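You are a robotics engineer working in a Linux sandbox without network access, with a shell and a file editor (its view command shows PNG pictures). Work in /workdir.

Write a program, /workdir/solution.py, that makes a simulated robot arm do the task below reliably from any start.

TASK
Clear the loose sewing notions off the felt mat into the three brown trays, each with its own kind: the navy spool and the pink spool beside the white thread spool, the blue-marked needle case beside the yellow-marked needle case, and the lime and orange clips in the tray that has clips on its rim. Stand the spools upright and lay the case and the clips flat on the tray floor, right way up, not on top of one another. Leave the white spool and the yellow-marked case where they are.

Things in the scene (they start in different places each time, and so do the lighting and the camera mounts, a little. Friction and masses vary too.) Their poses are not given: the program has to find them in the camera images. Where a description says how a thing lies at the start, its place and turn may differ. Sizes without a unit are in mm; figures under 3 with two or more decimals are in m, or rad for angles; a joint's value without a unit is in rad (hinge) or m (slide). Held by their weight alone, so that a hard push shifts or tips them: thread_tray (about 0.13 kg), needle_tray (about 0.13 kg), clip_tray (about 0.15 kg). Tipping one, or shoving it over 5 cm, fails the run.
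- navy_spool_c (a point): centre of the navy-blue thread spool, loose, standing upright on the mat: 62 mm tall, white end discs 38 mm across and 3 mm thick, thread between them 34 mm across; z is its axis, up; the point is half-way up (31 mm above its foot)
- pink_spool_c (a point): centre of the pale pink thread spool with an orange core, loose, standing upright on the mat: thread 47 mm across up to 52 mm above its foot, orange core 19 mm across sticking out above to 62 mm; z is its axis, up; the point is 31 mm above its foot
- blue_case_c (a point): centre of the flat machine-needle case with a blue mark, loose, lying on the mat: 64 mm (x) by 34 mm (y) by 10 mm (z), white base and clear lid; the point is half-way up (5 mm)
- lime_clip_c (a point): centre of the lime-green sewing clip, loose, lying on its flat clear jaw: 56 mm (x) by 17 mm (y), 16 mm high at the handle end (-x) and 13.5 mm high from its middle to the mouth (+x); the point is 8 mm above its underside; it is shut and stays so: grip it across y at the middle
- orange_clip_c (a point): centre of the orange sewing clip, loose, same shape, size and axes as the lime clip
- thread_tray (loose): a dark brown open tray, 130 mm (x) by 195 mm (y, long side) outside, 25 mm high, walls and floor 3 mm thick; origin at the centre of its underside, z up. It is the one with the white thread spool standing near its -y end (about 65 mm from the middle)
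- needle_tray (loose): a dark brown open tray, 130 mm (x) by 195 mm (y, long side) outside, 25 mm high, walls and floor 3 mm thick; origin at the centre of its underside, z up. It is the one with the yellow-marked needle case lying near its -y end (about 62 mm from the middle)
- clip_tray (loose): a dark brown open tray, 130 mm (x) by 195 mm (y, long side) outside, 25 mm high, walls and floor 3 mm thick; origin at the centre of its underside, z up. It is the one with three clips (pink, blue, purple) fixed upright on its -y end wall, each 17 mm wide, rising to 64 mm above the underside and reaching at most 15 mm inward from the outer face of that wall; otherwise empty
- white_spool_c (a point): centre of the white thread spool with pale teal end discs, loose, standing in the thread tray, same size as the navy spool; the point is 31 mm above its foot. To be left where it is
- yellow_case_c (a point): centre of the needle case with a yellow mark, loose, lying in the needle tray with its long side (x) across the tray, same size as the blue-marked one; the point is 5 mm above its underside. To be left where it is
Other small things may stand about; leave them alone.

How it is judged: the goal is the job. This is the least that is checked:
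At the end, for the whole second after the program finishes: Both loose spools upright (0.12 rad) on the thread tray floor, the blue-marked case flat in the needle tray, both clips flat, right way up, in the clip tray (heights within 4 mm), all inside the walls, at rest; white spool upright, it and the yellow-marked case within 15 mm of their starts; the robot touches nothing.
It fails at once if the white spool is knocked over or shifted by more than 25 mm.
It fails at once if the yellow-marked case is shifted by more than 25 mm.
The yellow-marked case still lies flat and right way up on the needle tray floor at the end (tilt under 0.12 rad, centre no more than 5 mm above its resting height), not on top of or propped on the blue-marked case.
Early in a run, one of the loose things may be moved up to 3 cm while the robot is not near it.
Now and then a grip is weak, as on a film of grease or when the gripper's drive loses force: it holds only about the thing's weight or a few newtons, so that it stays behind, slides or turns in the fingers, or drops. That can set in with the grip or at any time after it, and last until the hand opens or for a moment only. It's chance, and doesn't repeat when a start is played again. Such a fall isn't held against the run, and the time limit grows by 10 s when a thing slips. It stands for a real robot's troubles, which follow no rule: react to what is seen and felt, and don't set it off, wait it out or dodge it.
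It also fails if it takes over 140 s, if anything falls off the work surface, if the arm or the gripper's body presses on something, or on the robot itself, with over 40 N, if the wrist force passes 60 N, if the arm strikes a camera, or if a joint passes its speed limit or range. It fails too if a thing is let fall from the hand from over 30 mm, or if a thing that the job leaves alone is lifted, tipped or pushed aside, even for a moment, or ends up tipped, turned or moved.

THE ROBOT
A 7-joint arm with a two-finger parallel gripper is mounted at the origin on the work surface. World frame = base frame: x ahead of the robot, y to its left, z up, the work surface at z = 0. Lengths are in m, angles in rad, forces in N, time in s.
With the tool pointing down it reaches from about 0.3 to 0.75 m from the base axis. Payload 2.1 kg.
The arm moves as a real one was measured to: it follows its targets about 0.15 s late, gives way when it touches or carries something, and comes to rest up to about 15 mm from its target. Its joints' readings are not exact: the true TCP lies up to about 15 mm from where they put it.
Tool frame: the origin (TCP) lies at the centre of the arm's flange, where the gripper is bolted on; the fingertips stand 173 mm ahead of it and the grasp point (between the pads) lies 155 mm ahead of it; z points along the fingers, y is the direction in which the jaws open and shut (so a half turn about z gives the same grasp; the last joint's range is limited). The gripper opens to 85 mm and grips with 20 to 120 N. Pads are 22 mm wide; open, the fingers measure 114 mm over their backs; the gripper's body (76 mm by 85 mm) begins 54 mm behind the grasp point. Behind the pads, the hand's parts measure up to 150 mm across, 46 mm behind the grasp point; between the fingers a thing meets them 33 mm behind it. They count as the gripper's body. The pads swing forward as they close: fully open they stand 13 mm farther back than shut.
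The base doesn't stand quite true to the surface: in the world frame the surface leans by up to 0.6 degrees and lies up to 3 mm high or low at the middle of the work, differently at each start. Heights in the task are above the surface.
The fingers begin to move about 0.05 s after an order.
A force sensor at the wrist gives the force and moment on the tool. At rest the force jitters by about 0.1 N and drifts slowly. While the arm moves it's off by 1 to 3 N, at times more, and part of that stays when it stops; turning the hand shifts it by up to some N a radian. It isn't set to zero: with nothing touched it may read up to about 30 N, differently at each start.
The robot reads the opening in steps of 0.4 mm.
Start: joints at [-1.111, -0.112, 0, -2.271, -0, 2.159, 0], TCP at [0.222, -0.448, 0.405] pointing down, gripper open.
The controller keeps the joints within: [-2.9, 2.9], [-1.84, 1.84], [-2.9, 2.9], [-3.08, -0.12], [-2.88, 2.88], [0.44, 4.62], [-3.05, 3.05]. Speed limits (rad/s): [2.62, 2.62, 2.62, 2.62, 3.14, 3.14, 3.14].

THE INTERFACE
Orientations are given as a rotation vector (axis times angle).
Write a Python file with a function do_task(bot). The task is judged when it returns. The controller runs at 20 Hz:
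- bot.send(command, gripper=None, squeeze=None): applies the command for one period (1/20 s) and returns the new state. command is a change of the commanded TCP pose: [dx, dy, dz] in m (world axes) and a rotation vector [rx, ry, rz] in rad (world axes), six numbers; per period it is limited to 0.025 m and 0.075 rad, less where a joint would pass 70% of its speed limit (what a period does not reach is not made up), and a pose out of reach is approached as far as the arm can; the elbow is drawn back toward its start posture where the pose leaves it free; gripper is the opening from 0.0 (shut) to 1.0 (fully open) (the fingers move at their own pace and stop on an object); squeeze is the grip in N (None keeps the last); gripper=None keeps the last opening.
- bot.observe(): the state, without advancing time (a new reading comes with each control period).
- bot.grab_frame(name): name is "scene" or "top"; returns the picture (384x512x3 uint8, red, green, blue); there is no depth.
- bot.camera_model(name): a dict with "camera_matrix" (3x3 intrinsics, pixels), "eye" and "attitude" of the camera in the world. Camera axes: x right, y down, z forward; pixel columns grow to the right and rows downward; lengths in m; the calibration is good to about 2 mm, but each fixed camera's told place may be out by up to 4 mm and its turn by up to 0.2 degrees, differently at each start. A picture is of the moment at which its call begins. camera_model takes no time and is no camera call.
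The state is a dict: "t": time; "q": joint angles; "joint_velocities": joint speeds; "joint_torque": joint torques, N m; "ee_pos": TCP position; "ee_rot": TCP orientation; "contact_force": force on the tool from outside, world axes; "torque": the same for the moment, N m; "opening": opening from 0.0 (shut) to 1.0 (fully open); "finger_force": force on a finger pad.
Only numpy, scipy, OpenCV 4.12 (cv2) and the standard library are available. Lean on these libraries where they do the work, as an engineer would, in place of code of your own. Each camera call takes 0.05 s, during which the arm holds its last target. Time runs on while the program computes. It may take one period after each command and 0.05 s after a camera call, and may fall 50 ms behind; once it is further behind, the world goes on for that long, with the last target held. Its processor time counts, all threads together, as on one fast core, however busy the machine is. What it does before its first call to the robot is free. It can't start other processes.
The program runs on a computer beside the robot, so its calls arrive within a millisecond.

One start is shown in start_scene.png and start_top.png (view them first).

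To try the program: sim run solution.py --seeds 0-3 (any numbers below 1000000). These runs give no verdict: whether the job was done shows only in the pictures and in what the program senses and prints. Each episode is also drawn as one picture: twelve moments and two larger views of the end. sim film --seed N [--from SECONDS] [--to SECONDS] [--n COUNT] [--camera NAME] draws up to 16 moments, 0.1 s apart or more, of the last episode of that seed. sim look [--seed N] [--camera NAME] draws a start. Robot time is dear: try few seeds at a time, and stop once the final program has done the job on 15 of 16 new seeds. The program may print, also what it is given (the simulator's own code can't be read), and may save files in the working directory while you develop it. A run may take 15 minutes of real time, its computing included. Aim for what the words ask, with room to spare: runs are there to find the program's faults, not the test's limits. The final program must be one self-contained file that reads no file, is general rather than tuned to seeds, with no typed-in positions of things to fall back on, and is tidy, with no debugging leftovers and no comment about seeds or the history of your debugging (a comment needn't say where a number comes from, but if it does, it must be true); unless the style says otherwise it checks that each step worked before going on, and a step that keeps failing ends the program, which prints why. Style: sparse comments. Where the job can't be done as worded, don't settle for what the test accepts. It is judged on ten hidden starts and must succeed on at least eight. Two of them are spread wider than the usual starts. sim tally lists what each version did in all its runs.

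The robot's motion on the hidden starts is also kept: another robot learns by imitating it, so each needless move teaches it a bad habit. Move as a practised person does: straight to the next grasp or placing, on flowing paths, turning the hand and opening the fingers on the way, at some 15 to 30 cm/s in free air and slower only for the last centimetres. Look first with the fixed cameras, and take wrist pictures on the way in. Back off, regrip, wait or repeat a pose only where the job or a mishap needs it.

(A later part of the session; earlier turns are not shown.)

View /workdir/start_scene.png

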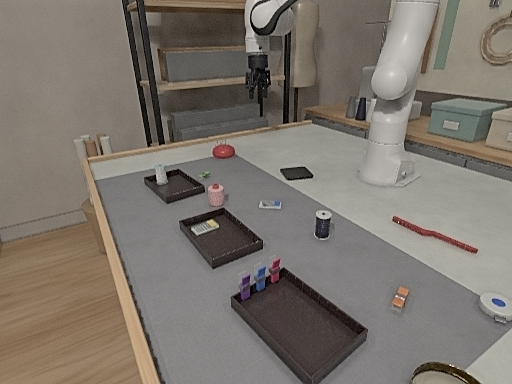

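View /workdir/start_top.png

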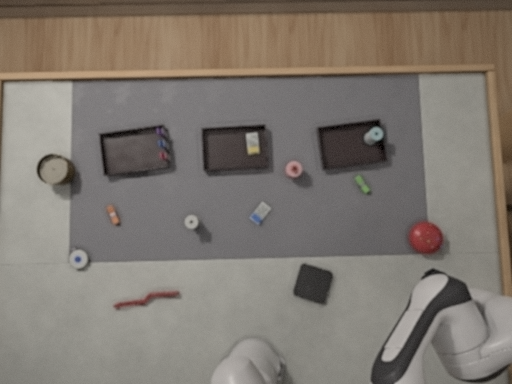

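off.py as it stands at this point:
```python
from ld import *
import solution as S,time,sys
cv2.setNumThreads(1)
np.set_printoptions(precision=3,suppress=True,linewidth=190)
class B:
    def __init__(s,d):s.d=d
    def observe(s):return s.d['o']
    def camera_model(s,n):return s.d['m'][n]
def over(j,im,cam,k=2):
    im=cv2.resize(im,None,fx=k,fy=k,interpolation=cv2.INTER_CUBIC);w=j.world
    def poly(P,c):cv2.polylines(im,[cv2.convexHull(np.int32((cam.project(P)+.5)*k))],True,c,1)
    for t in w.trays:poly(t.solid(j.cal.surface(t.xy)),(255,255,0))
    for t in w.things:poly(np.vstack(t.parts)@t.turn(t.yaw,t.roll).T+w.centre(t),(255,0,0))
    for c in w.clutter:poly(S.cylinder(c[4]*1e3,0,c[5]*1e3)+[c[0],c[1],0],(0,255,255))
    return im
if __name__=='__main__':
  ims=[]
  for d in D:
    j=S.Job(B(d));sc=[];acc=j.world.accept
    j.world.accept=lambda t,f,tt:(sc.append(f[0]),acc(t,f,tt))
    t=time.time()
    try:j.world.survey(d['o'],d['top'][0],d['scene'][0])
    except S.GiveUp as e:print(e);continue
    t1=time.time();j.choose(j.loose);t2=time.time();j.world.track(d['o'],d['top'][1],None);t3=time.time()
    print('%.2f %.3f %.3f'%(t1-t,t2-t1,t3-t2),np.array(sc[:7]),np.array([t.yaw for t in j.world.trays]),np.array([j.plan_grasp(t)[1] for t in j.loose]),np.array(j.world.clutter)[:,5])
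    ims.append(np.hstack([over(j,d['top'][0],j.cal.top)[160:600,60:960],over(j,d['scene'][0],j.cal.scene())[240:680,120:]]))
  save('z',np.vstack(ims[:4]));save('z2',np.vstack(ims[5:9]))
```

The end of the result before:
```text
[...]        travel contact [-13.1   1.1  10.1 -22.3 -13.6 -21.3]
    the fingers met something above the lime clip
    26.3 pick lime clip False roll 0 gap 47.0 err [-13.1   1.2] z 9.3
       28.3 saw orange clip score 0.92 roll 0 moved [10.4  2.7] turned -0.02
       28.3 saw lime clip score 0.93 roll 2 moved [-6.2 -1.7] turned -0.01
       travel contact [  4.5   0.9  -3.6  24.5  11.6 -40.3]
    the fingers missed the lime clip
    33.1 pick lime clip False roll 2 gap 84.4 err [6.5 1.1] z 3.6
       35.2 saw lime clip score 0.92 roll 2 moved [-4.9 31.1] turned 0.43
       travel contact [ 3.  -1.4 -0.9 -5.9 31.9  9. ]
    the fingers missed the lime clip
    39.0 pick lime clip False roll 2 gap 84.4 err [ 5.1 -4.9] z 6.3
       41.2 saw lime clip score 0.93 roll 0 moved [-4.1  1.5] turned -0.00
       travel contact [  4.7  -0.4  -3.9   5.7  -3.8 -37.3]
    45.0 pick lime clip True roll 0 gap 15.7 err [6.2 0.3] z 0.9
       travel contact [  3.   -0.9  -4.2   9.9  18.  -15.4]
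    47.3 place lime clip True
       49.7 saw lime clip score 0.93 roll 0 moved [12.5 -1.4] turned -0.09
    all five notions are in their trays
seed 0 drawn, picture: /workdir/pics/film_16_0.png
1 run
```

View /workdir/pics/film_16_0.png

```bash
cd /workdir; python3 -c "import matplotlib" ; cat > a7.py <<'E'
from off import *
import sys
d=pickle.load(open(sorted(glob.glob('d/r_*'))[int(sys.argv[3]) if len(sys.argv)>3 else -1],'rb'))
L=d['log'];ts=np.array([l[0]['t'] for l in L]);tg=np.array([l[1] for l in L])
np.set_printoptions(precision=1,suppress=True,linewidth=220,formatter={'float':lambda x:'%6.1f'%x})
for o,t,b,tr,c,g,x in L:
    if float(sys.argv[1])<o['t']<float(sys.argv[2]):
        p=S.pose_of(o['ee_pos'],S.rot(o['ee_rot']),t[5])+b
        due=np.array([np.interp(o['t']-.15,ts,k) for k in tg.T])
        print('%.2f'%o['t'],t[:3]*1e3,'e',(p-due)*1e3,'trim',tr[:3]*1e3,'b',b[:3]*1e3,'F %.1f g %.1f ff %.1f'%(o['contact_force'][2],o['opening']*85,o['finger_force']))
E
python3 a7.py 6.3 13
```

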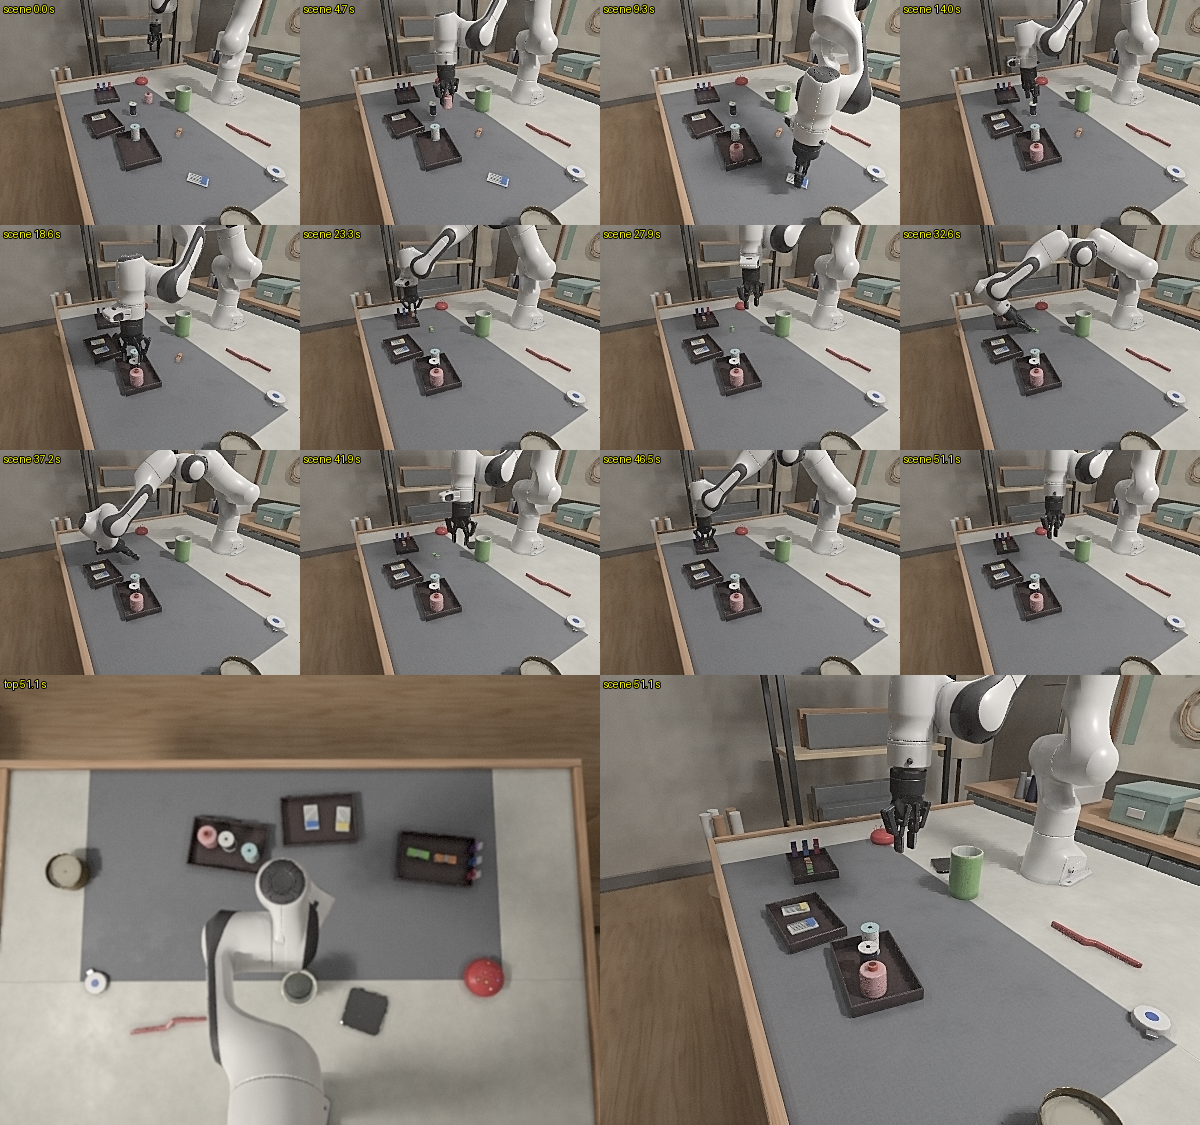

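```text
6.33 [ 672.1  209.4   19.2] e [   7.7   -1.1    3.1  -20.1    3.6   -6.5] trim [   9.1    1.7    0.2] b [   0.2   -0.8  -10.4] F -23.2 g 58.8 ff 0.0
6.38 [ 672.1  209.4   19.2] e [   2.1   -0.9   -1.3   -5.6  -11.6    2.2] trim [   9.1    1.7    0.2] b [   0.2   -0.8  -10.4] F -23.0 g 62.0 ff 0.0
6.43 [ 672.1  209.4   20.8] e [   3.0   -1.6   -0.9   -8.3  -13.8    2.1] trim [   9.1    1.7    0.2] b [   0.2   -0.8  -10.5] F -22.8 g 62.0 ff 0.0
6.48 [ 672.1  209.4   22.8] e [   3.8   -2.0   -0.5  -10.3  -15.6    2.0] trim [   8.7    1.9    0.4] b [   0.2   -0.8  -10.5] F -22.8 g 62.0 ff 0.0
6.53 [ 672.1  209.4   27.2] e [   4.4   -2.0   -0.0  -11.2  -17.1    1.3] trim [   8.1    2.2    0.5] b [   0.2   -0.8  -10.5] F -22.7 g 62.0 ff 0.0
6.58 [ 672.1  209.4   33.2] e [   5.1   -1.5   -1.0  -10.7  -18.5   -0.0] trim [   7.4    2.6    0.5] b [   0.2   -0.9  -10.5] F -23.0 g 62.0 ff 0.0
6.63 [ 672.1  209.4   41.1] e [   6.3   -0.6   -1.7   -8.7  -20.8   -1.9] trim [   6.8    2.8    0.6] b [   0.2   -0.9  -10.5] F -23.4 g 62.0 ff 0.0
6.68 [ 672.1  209.4   50.7] e [   8.1    0.8   -3.6   -5.3  -24.5   -4.3] trim [   6.1    2.9    0.9] b [   0.2   -0.9  -10.5] F -23.6 g 62.0 ff 0.0
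6.73 [ 672.1  209.4   60.0] e [  10.2    2.1   -5.5   -1.3  -29.2   -6.1] trim [   5.5    2.8    1.5] b [   0.3   -0.9  -10.6] F -24.0 g 62.0 ff 0.1
6.78 [ 672.1  209.5   67.7] e [  11.7    3.0   -7.0    1.8  -31.4   -7.3] trim [   4.9    2.4    2.1] b [   0.3   -0.9  -10.6] F -24.5 g 62.0 ff 0.1
6.83 [ 671.1  211.0   73.5] e [  12.8    3.5   -7.9    3.7  -31.5   -8.0] trim [   4.2    1.9    2.8] b [   0.3   -0.9  -10.6] F -23.5 g 62.0 ff 0.1
6.93 [ 664.3  221.0   82.3] e [  12.9    3.3   -3.8    5.0  -27.2   -7.9] trim [   3.6    1.4    3.4] b [   0.3   -0.8  -10.7] F -20.9 g 64.1 ff 0.0
6.98 [ 659.0  228.9   85.5] e [  12.8    2.0   -0.5    4.9  -24.0   -8.2] trim [   2.9    0.9    4.0] b [   0.5   -1.0  -10.7] F -21.1 g 64.1 ff 0.0
7.03 [ 652.6  238.3   88.0] e [  13.9   -0.9    2.2    4.6  -19.1   -9.5] trim [   2.3    0.6    4.1] b [   0.6   -1.1  -10.8] F -21.4 g 64.1 ff 0.0
7.08 [ 645.6  248.7   89.7] e [  13.4   -0.6    3.3    4.4  -13.7   -7.2] trim [   1.7    0.7    3.8] b [   0.7   -1.2  -10.8] F -21.3 g 64.1 ff 0.0
7.13 [ 638.6  259.1   90.9] e [  13.1    0.1    3.7    3.9   -7.9   -4.8] trim [   1.0    0.8    3.3] b [   0.8   -1.3  -10.8] F -20.7 g 64.1 ff 0.0
7.18 [ 631.7  269.3   91.6] e [  12.1    2.0    3.1    3.4   -2.3   -1.9] trim [   0.4    0.8    2.7] b [   0.8   -1.3  -10.8] F -21.1 g 64.1 ff 0.0
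7.23 [ 625.0  279.3   92.0] e [  10.8    4.4    1.8    2.3    2.8   -0.4] trim [  -0.3    0.5    2.2] b [   0.9   -1.4  -10.8] F -22.4 g 64.1 ff 0.0
7.28 [ 618.3  289.2   92.2] e [   8.5    7.2    0.1    0.5    8.5   -0.7] trim [  -0.9   -0.1    1.9] b [   0.9   -1.5  -10.8] F -22.8 g 64.1 ff 0.0
7.33 [ 611.6  299.1   92.2] e [   5.7    9.2   -1.6   -2.1   15.1   -3.7] trim [  -1.5   -0.7    1.9] b [   0.9   -1.6  -10.8] F -22.9 g 64.1 ff 0.0
7.43 [ 598.4  318.7   92.1] e [   1.0    9.0   -3.8   -8.2   27.6  -12.0] trim [  -2.2   -1.4    2.1] b [   0.9   -1.7  -10.7] F -23.0 g 64.1 ff 0.0
7.48 [ 591.8  328.4   91.7] e [   0.7    5.6   -4.1  -12.0   31.9  -21.6] trim [  -2.4   -2.0    2.8] b [   0.9   -2.0  -10.9] F -23.2 g 64.1 ff 0.0
7.53 [ 585.2  338.3   90.8] e [   0.6    2.2   -3.8  -13.8   35.6  -24.4] trim [  -2.5   -2.7    3.4] b [   0.9   -2.1  -10.9] F -23.1 g 64.1 ff 0.0
7.58 [ 578.5  348.1   89.1] e [   0.1    0.9   -3.2  -12.6   37.0  -23.9] trim [  -2.5   -3.0    4.0] b [   0.9   -2.3  -11.0] F -23.4 g 64.1 ff 0.0
7.68 [ 565.3  367.6   82.7] e [  -2.0    1.5   -1.2   -6.2   34.8  -21.6] trim [  -2.6   -3.1    4.5] b [   0.9   -2.4  -11.0] F -22.2 g 64.1 ff 0.0
7.73 [ 559.1  376.9   77.2] e [  -2.5    0.3    0.3   -4.9   33.4  -25.4] trim [  -2.2   -3.3    4.7] b [   0.9   -2.6  -10.9] F -21.8 g 64.1 ff 0.0
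7.78 [ 553.9  384.5   70.5] e [  -3.1   -0.7    2.2   -2.3   31.7  -22.6] trim [  -1.8   -3.3    4.7] b [   0.9   -2.8  -10.8] F -21.9 g 64.1 ff 0.0
7.83 [ 549.8  390.6   62.2] e [  -4.3   -0.6    2.3    0.8   29.8  -19.2] trim [  -1.3   -3.2    4.3] b [   0.9   -3.0  -10.8] F -21.2 g 64.1 ff 0.0
7.88 [ 546.9  394.9   52.6] e [  -6.1   -0.7    3.1    2.0   26.6  -14.4] trim [  -0.7   -3.1    3.9] b [   0.9   -3.1  -10.7] F -20.9 g 64.1 ff 0.0
7.93 [ 545.3  397.3   41.5] e [  -8.6   -0.9    3.7    1.4   22.4   -8.0] trim [  -0.1   -2.9    3.4] b [   0.9   -3.3  -10.7] F -21.0 g 64.1 ff 0.0
8.03 [ 544.8  398.0   21.6] e [ -12.6   -1.4    5.6    0.7   14.0    3.8] trim [   0.6   -2.8    2.8] b [   0.9   -3.4  -10.7] F -23.0 g 64.1 ff 0.0
8.08 [ 544.8  398.0   14.2] e [ -13.2   -2.4    7.8   -0.1   11.0    7.2] trim [   1.2   -2.5    2.2] b [   1.0   -3.5  -10.6] F -21.8 g 64.1 ff 0.0
8.18 [ 544.8  398.0    4.9] e [ -11.3   -5.4    7.4   -0.5    4.3   14.1] trim [   1.9   -2.1    1.6] b [   1.0   -3.6  -10.6] F -23.1 g 64.1 ff 0.0
8.23 [ 544.8  398.0    2.5] e [ -10.0   -7.6    4.8   -0.5    3.2   15.7] trim [   2.5   -1.5    0.9] b [   0.7   -3.8  -10.6] F -22.7 g 64.1 ff 0.0
8.28 [ 544.8  398.0    1.0] e [  -8.8   -9.2    1.1    0.8    1.7   16.1] trim [   3.1   -0.9    0.3] b [   0.4   -4.0  -10.6] F -24.0 g 64.1 ff 0.0
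8.33 [ 544.8  398.0   -0.5] e [  -7.9   -9.9   -0.9    2.7    0.0   15.7] trim [   3.8   -0.2    0.1] b [   0.3   -4.2  -10.6] F -23.6 g 64.1 ff 0.0
8.38 [ 544.8  398.0   -2.0] e [  -7.0   -9.6   -2.9    4.3   -2.2   15.5] trim [   4.4    0.4    0.3] b [   0.1   -4.3  -10.6] F -23.5 g 64.1 ff 0.0
8.43 [ 544.8  398.0   -3.5] e [  -6.1   -8.4   -3.7    5.3   -5.0   16.3] trim [   5.1    1.1    0.7] b [   0.1   -4.3  -10.6] F -23.5 g 64.1 ff 0.0
8.48 [ 544.8  398.0   -5.0] e [  -5.1   -7.0   -2.8    5.4   -7.8   17.8] trim [   5.7    1.7    1.3] b [  -0.0   -4.4  -10.6] F -22.8 g 64.1 ff 0.0
8.53 [ 544.8  398.0   -6.5] e [  -3.9   -5.5   -0.9    5.1  -11.2   19.5] trim [   6.3    2.3    1.8] b [  -0.0   -4.4  -10.6] F -22.9 g 64.1 ff 0.0
8.58 [ 544.8  398.0   -8.0] e [  -2.6   -4.2    1.3    4.8  -15.0   21.0] trim [   7.0    3.0    1.9] b [  -0.1   -4.5  -10.6] F -22.8 g 64.1 ff 0.0
8.63 [ 544.8  398.0   -9.5] e [  -1.4   -3.2    3.3    4.2  -18.4   22.2] trim [   7.4    3.6    1.7] b [  -0.1   -4.5  -10.7] F -22.8 g 64.1 ff 0.0
8.68 [ 544.8  398.0  -11.0] e [  -0.2   -2.7    4.7    3.1  -21.0   22.9] trim [   7.6    4.1    1.2] b [  -0.0   -4.5  -10.7] F -22.5 g 64.1 ff 0.0
8.73 [ 544.8  398.0  -12.5] e [   0.8   -2.5    5.3    1.6  -22.5   23.2] trim [   7.6    4.6    0.5] b [  -0.0   -4.5  -10.7] F -21.8 g 64.1 ff 0.0
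8.78 [ 544.8  398.0  -14.0] e [   1.6   -2.4    5.2   -0.1  -23.0   23.1] trim [   7.5    5.0   -0.1] b [  -0.0   -4.6  -10.7] F -22.3 g 64.1 ff 0.0
8.83 [ 544.8  398.0  -15.5] e [   1.9   -2.3    6.1   -1.5  -21.6   21.6] trim [   7.3    5.4   -0.8] b [  -0.0   -4.6  -10.8] F -14.6 g 64.1 ff 4.1
8.88 [ 545.7  394.3    0.8] e [   1.8   -2.4    7.5   -2.4  -20.1   19.3] trim [   7.0    5.7   -1.4] b [  -0.0   -4.6  -10.8] F -13.6 g 64.1 ff 4.5
8.93 [ 545.7  394.3    0.8] e [   2.0   -2.7   10.0   -4.3  -18.3   17.3] trim [   7.0    5.7   -1.4] b [  -0.4   -5.1  -11.1] F -14.1 g 58.4 ff 4.6
8.98 [ 545.7  394.3    0.8] e [   3.7   -1.9   13.2   -4.1  -21.7   17.5] trim [   7.0    5.7   -1.4] b [  -0.6   -5.4  -11.4] F -19.5 g 51.0 ff 1.0
9.03 [ 545.7  394.3    0.8] e [   4.2    2.4   -2.0    1.4   -6.1   -4.5] trim [   7.0    5.7   -1.4] b [  -0.7   -5.6  -11.5] F -13.4 g 43.5 ff 3.8
9.08 [ 545.7  394.3    0.8] e [   3.4    1.5   -1.4   -3.2   -3.1   -4.5] trim [   7.0    5.7   -1.4] b [  -0.8   -5.7  -11.7] F -22.1 g 36.0 ff 2.0
9.13 [ 545.7  394.3    0.8] e [   4.0    1.9   -0.5   -3.8   -4.9   -4.0] trim [   7.0    5.7   -1.4] b [  -0.8   -5.8  -11.7] F -21.3 g 32.4 ff 43.4
9.18 [ 545.7  394.3    0.8] e [   4.2    1.8   -0.5   -4.9   -5.8   -4.0] trim [   7.0    5.7   -1.4] b [  -0.8   -5.8  -11.8] F -22.4 g 32.4 ff 43.4
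9.23 [ 545.7  394.3    0.8] e [   4.1    1.7   -0.7   -5.9   -5.9   -4.8] trim [   7.0    5.7   -1.4] b [  -0.9   -5.9  -11.8] F -21.8 g 32.4 ff 44.1
9.28 [ 545.7  394.3    2.4] e [   4.1    1.7   -0.8   -6.5   -6.1   -5.6] trim [   7.0    5.7   -1.4] b [  -0.9   -5.9  -11.9] F -21.0 g 32.4 ff 44.6
9.33 [ 545.7  394.3    4.4] e [   4.2    1.7   -0.8   -6.9   -6.4   -6.5] trim [   6.3    5.5   -1.3] b [  -0.9   -5.9  -11.9] F -20.9 g 32.4 ff 44.4
9.38 [ 545.7  394.3    8.8] e [   4.3    1.7   -0.8   -7.0   -6.5   -7.6] trim [   5.7    5.2   -1.1] b [  -0.9   -6.0  -11.9] F -21.0 g 32.4 ff 44.0
9.43 [ 545.7  394.3   14.9] e [   4.4    1.8   -2.3   -6.7   -6.5   -8.3] trim [   5.0    4.9   -1.0] b [  -0.9   -6.0  -11.9] F -21.7 g 32.4 ff 43.6
9.48 [ 545.7  394.3   22.7] e [   4.7    2.1   -3.7   -5.4   -6.7   -8.3] trim [   4.4    4.7   -0.6] b [  -0.9   -6.0  -11.9] F -23.5 g 32.4 ff 43.4
9.53 [ 545.8  394.0   32.3] e [   5.7    3.0   -6.1   -2.4   -8.4   -8.0] trim [   3.8    4.3   -0.1] b [  -0.9   -6.0  -11.9] F -24.5 g 32.4 ff 43.4
9.58 [ 546.6  392.0   43.4] e [   7.2    4.3   -8.1    2.6  -12.2   -7.2] trim [   3.1    3.9    0.6] b [  -0.9   -6.0  -11.9] F -24.4 g 32.4 ff 43.4
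9.63 [ 548.2  388.0   53.7] e [   9.4    5.9   -9.1    8.7  -17.9   -6.0] trim [   2.5    3.2    1.2] b [  -0.8   -6.0  -12.0] F -24.2 g 32.4 ff 43.4
9.68 [ 550.6  381.7   62.7] e [  11.4    6.9   -9.3   12.5  -22.4   -4.3] trim [   1.8    2.6    1.9] b [  -0.8   -5.9  -12.0] F -23.8 g 32.4 ff 43.4
9.73 [ 553.7  373.7   70.1] e [  12.8    7.9   -8.7   12.9  -25.2   -3.6] trim [   1.2    1.9    2.5] b [  -0.8   -5.9  -12.1] F -23.8 g 32.4 ff 43.4
9.78 [ 557.5  363.9   76.1] e [  13.7    8.6   -6.2   10.3  -26.7   -3.6] trim [   0.6    1.3    3.1] b [  -0.7   -5.8  -12.1] F -22.7 g 32.4 ff 43.4
9.83 [ 561.8  352.7   80.7] e [  14.0    8.9   -2.5    5.9  -26.3   -4.6] trim [  -0.1    0.7    3.8] b [  -0.6   -5.7  -12.2] F -21.5 g 32.4 ff 43.4
9.88 [ 566.3  341.0   83.8] e [  13.8    7.8    1.3    0.4  -24.1   -6.0] trim [  -0.7    0.0    4.2] b [  -0.5   -5.6  -12.2] F -21.6 g 32.4 ff 43.4
9.93 [ 570.9  329.3   85.7] e [  13.3    5.8    4.1   -5.2  -20.3   -8.4] trim [  -1.4   -0.6    4.0] b [  -0.5   -5.5  -12.2] F -21.9 g 32.4 ff 43.4
9.98 [ 575.4  317.5   86.9] e [  12.7    3.0    5.6  -10.2  -15.3  -11.5] trim [  -2.0   -1.3    3.4] b [  -0.4   -5.4  -12.2] F -21.8 g 32.4 ff 43.4
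10.03 [ 579.9  305.9   87.4] e [  12.1   -0.3    6.1  -13.8   -9.8  -14.7] trim [  -2.6   -1.8    2.7] b [  -0.4   -5.3  -12.2] F -22.5 g 32.4 ff 43.4
10.08 [ 584.4  294.4   87.5] e [  11.5   -3.7    5.2  -15.7   -4.2  -17.3] trim [  -3.3   -1.7    2.1] b [  -0.5   -5.1  -12.2] F -21.7 g 32.4 ff 43.4
10.13 [ 588.8  283.0   87.5] e [  10.5   -6.6    3.2  -16.7    1.8  -19.0] trim [  -3.9   -1.2    1.4] b [  -0.5   -4.9  -12.1] F -23.7 g 32.4 ff 43.4
10.18 [ 593.1  271.7   87.5] e [   8.9   -8.8    0.8  -17.4    9.1  -19.7] trim [  -4.6   -0.5    0.9] b [  -0.6   -4.8  -12.0] F -22.8 g 32.4 ff 43.4
10.23 [ 597.5  260.5   87.5] e [   7.0   -9.9   -1.6  -17.8   16.1  -19.6] trim [  -5.2    0.1    0.8] b [  -0.7   -4.6  -12.0] F -22.7 g 32.4 ff 43.4
10.28 [ 601.8  249.4   87.5] e [   5.1  -10.0   -3.6  -17.7   22.0  -18.4] trim [  -5.8    0.7    1.0] b [  -0.8   -4.4  -11.9] F -23.3 g 32.4 ff 43.4
10.33 [ 606.1  238.4   87.5] e [   3.3   -9.4   -5.0  -17.2   26.5  -16.6] trim [  -6.5    1.4    1.6] b [  -0.8   -4.3  -11.8] F -24.0 g 32.4 ff 43.4
10.38 [ 610.3  227.4   87.5] e [   1.7   -8.5   -5.6  -16.3   29.4  -14.6] trim [  -7.0    2.0    2.2] b [  -0.9   -4.1  -11.8] F -23.7 g 32.4 ff 43.4
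10.43 [ 614.5  216.5   87.5] e [   0.3   -7.4   -5.4  -15.2   30.8  -12.3] trim [  -7.2    2.7    2.9] b [  -1.0   -4.0  -11.7] F -23.0 g 32.4 ff 43.4
10.48 [ 618.7  205.6   87.5] e [  -0.7   -6.5   -4.6  -13.4   30.3  -10.0] trim [  -7.3    3.3    3.5] b [  -1.1   -3.8  -11.6] F -22.7 g 32.4 ff 43.4
10.53 [ 622.9  194.8   87.5] e [  -1.4   -5.8   -3.4  -11.2   27.8   -8.1] trim [  -7.2    3.9    4.1] b [  -1.1   -3.7  -11.6] F -22.2 g 32.4 ff 43.4
10.63 [ 631.3  173.2   87.5] e [  -2.4   -4.8   -0.9   -6.6   20.1   -6.4] trim [  -6.9    4.6    4.7] b [  -1.2   -3.5  -11.6] F -22.3 g 32.4 ff 43.4
10.68 [ 635.5  162.4   87.5] e [  -3.6   -3.2   -0.0   -4.1   17.2  -13.7] trim [  -6.5    5.2    4.8] b [  -1.2   -3.5  -11.6] F -21.2 g 32.4 ff 43.4
10.73 [ 639.6  151.6   87.5] e [  -4.5   -1.6    0.6   -3.2   14.1  -10.7] trim [  -6.0    5.7    4.8] b [  -1.2   -3.5  -11.6] F -22.6 g 32.4 ff 43.4
10.78 [ 643.8  140.7   87.5] e [  -4.8   -1.4    1.1   -2.1   10.6   -6.7] trim [  -5.3    6.0    4.7] b [  -1.2   -3.4  -11.6] F -22.3 g 32.4 ff 43.4
10.83 [ 648.0  129.9   87.5] e [  -4.9   -2.2    1.4   -1.1    7.2   -3.8] trim [  -4.7    6.2    4.6] b [  -1.2   -3.3  -11.6] F -23.4 g 32.4 ff 43.4
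10.88 [ 652.2  119.0   87.5] e [  -5.3   -3.4    1.6   -0.1    3.9   -1.6] trim [  -4.0    6.5    4.4] b [  -1.2   -3.2  -11.7] F -22.1 g 32.4 ff 43.4
10.93 [ 656.5  108.1   87.5] e [  -5.9   -4.7    1.9    0.7    1.0    0.1] trim [  -3.4    7.0    4.1] b [  -1.3   -3.1  -11.7] F -23.4 g 32.4 ff 43.4
10.98 [ 660.7   97.1   87.5] e [  -6.9   -5.5    2.5    1.2   -1.5    1.5] trim [  -2.8    7.7    3.8] b [  -1.3   -2.9  -11.7] F -23.1 g 32.4 ff 43.4
11.03 [ 665.0   86.0   87.5] e [  -7.8   -5.7    3.5    1.7   -4.4    2.7] trim [  -2.1    8.3    3.4] b [  -1.3   -2.7  -11.7] F -22.5 g 32.4 ff 43.4
11.08 [ 669.3   74.8   87.5] e [  -8.3   -5.1    4.8    2.3   -8.4    3.8] trim [  -1.5    9.0    2.8] b [  -1.3   -2.6  -11.7] F -23.5 g 32.4 ff 43.4
11.18 [ 678.1   52.3   87.5] e [  -8.0   -2.6    6.6    2.9  -17.6    4.2] trim [  -0.8    9.6    2.2] b [  -1.3   -2.4  -11.7] F -23.1 g 32.4 ff 43.4
11.23 [ 682.5   40.8   87.5] e [  -8.3    0.5    6.4    4.0  -21.1   -2.1] trim [  -0.2   10.0    1.5] b [  -1.4   -2.2  -11.8] F -22.3 g 32.4 ff 43.4
11.28 [ 687.0   29.3   87.4] e [  -8.1    3.4    5.9    4.6  -24.8    0.7] trim [   0.4    9.9    0.9] b [  -1.4   -2.0  -11.9] F -22.5 g 32.4 ff 43.4
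11.33 [ 691.5   17.6   86.9] e [  -6.8    4.5    5.2    5.1  -29.5    3.1] trim [   1.1    9.3    0.3] b [  -1.4   -1.8  -11.9] F -22.8 g 32.4 ff 43.4
11.43 [ 700.6   -6.0   84.1] e [  -4.4    2.9    3.5    4.5  -32.1    4.6] trim [   1.7    8.7   -0.4] b [  -1.4   -1.7  -12.0] F -24.0 g 32.4 ff 43.4
11.48 [ 705.2  -17.8   81.2] e [  -4.1    3.0    3.0    4.2  -31.8   -0.3] trim [   2.4    8.2   -1.0] b [  -1.2   -1.7  -11.7] F -23.9 g 32.4 ff 43.4
11.53 [ 709.6  -29.2   76.9] e [  -4.3    3.7    3.2    4.1  -29.6    2.8] trim [   3.0    7.7   -1.5] b [  -1.1   -1.6  -11.4] F -23.0 g 32.4 ff 43.4
11.58 [ 713.5  -39.2   71.3] e [  -4.2    3.5    2.9    4.0  -26.3    4.8] trim [   3.6    7.1   -2.0] b [  -1.0   -1.5  -11.3] F -22.6 g 32.4 ff 43.4
11.63 [ 716.7  -47.5   63.9] e [  -4.0    2.4    3.1    4.0  -22.0    6.7] trim [   4.3    6.5   -2.5] b [  -0.9   -1.4  -11.2] F -20.4 g 32.4 ff 43.4
11.68 [ 718.9  -53.4   55.5] e [  -4.0    1.2    3.2    4.2  -17.0    8.0] trim [   4.9    6.1   -3.0] b [  -0.9   -1.3  -11.2] F -20.3 g 32.4 ff 43.4
11.78 [ 721.0  -58.6   35.3] e [  -3.7   -1.3    2.2    6.0   -5.7   11.5] trim [   5.6    5.9   -3.6] b [  -0.9   -1.2  -11.1] F -22.0 g 32.4 ff 43.4
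11.83 [ 721.0  -58.7   26.3] e [  -3.3   -1.1    1.6    8.0   -0.7   13.0] trim [   6.2    6.1   -3.9] b [  -0.9   -1.0  -11.4] F -21.8 g 32.4 ff 43.4
11.93 [ 721.0  -58.7   13.3] e [  -3.5    1.1   -0.3   12.4   15.1   18.8] trim [   6.7    6.2   -4.1] b [  -1.0   -0.8  -11.5] F -23.0 g 32.4 ff 43.4
11.98 [ 721.0  -58.7    9.7] e [  -3.9    2.3   -2.2   14.7   24.2   21.7] trim [   7.3    6.0   -4.0] b [  -1.1   -0.7  -11.6] F -23.2 g 32.4 ff 43.4
12.03 [ 721.0  -58.7    7.4] e [  -4.2    3.6   -5.1   16.6   32.0   23.2] trim [   7.9    5.6   -3.7] b [  -1.2   -0.6  -11.6] F -24.1 g 32.4 ff 43.4
12.08 [ 721.0  -58.7    5.9] e [  -4.3    5.0   -6.2   18.0   37.4   24.4] trim [   8.6    5.1   -3.0] b [  -1.2   -0.5  -11.6] F -24.1 g 32.4 ff 43.4
12.13 [ 721.0  -58.7    4.4] e [  -3.4    5.9   -7.7   18.8   38.3   25.2] trim [   9.2    4.4   -2.4] b [  -1.3   -0.5  -11.6] F -15.0 g 32.4 ff 44.7
12.18 [ 721.0  -58.7    2.9] e [  -1.1    5.9   -4.7   18.3   33.9   25.4] trim [   9.7    3.8   -1.8] b [  -1.4   -0.5  -11.6] F -22.0 g 32.4 ff 43.3
12.23 [ 721.0  -58.7    1.4] e [   0.8    5.6   -1.6   17.7   29.6   25.2] trim [   9.9    3.1   -1.1] b [  -1.4   -0.5  -11.6] F -21.6 g 32.4 ff 43.4
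12.28 [ 721.0  -58.7   -0.1] e [   2.0    5.0    0.5   16.8   25.9   24.8] trim [   9.8    2.5   -0.8] b [  -1.4   -0.5  -11.6] F -22.2 g 32.4 ff 43.4
12.33 [ 721.0  -58.7   -1.6] e [   2.7    4.2    1.7   15.2   22.9   24.3] trim [   9.5    1.9   -0.9] b [  -1.4   -0.5  -11.6] F -21.7 g 32.4 ff 43.4
12.38 [ 721.0  -58.7   -3.1] e [   3.5    3.4    2.2   13.3   19.6   23.9] trim [   9.0    1.2   -1.2] b [  -1.4   -0.5  -11.6] F -22.1 g 32.4 ff 43.4
12.43 [ 721.0  -58.7   -4.6] e [   4.0    2.6    2.0   11.2   16.2   23.4] trim [   8.5    0.7   -1.5] b [  -1.5   -0.5  -11.7] F -22.0 g 32.4 ff 43.4
12.48 [ 721.0  -58.7   -6.1] e [   4.6    2.3    2.9    9.5   13.0   21.5] trim [   7.8    0.3   -1.8] b [  -1.5   -0.5  -11.7] F -19.2 g 32.4 ff 43.5
12.53 [ 721.0  -58.7   -7.6] e [   5.2    2.2    4.0    7.6    9.6   19.2] trim [   7.2   -0.1   -2.3] b [  -1.5   -0.5  -11.7] F -7.8 g 32.4 ff 51.6
12.58 [ 726.2  -56.6    0.8] e [   5.6    2.1    5.4    5.7    7.4   16.1] trim [   6.6   -0.4   -2.9] b [  -1.5   -0.5  -11.7] F -7.1 g 32.4 ff 52.2
12.63 [ 726.2  -56.6    0.8] e [   6.2    2.3    6.5    4.4    4.0   14.4] trim [   6.6   -0.4   -2.9] b [  -1.5   -0.5  -11.7] F -16.4 g 38.5 ff 2.8
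12.68 [ 726.2  -56.6    0.8] e [   6.3    3.0    7.5    4.1    3.6   15.5] trim [   6.6   -0.4   -2.9] b [  -1.5   -0.5  -11.8] F -22.7 g 45.6 ff 0.0
12.73 [ 726.2  -56.6    0.8] e [   0.9    0.9   -1.3   -4.0   -5.4   -3.3] trim [   6.6   -0.4   -2.9] b [  -1.5   -0.5  -11.8] F -22.6 g 48.5 ff 0.0
12.78 [ 726.2  -56.6    2.5] e [   0.8    0.6   -1.4   -4.6   -5.2   -3.5] trim [   6.6   -0.4   -2.9] b [  -1.5   -0.6  -11.8] F -22.4 g 48.5 ff 0.0
12.83 [ 726.2  -56.6    4.4] e [   0.8    0.0   -1.5   -5.2   -5.1   -4.0] trim [   6.4   -0.5   -2.7] b [  -1.5   -0.6  -11.8] F -22.1 g 48.5 ff 0.0
12.88 [ 726.2  -56.6    8.8] e [   0.7   -0.5   -1.5   -5.7   -5.0   -4.5] trim [   6.3   -0.5   -2.5] b [  -1.5   -0.6  -11.8] F -22.5 g 48.5 ff 0.0
12.93 [ 726.2  -56.6   14.9] e [   1.0   -0.8   -2.8   -6.1   -5.7   -4.8] trim [   6.2   -0.5   -2.2] b [  -1.5   -0.6  -11.8] F -23.1 g 48.5 ff 0.0
12.98 [ 726.2  -56.6   22.7] e [   2.2   -1.0   -3.7   -6.4   -8.2   -4.9] trim [   6.0   -0.3   -1.8] b [  -1.5   -0.6  -11.8] F -23.0 g 48.5 ff 0.0
Traceback (most recent call last):
  File "<string>", line 1, in <module>
    import matplotlib
ModuleNotFoundError: No module named 'matplotlib'
```

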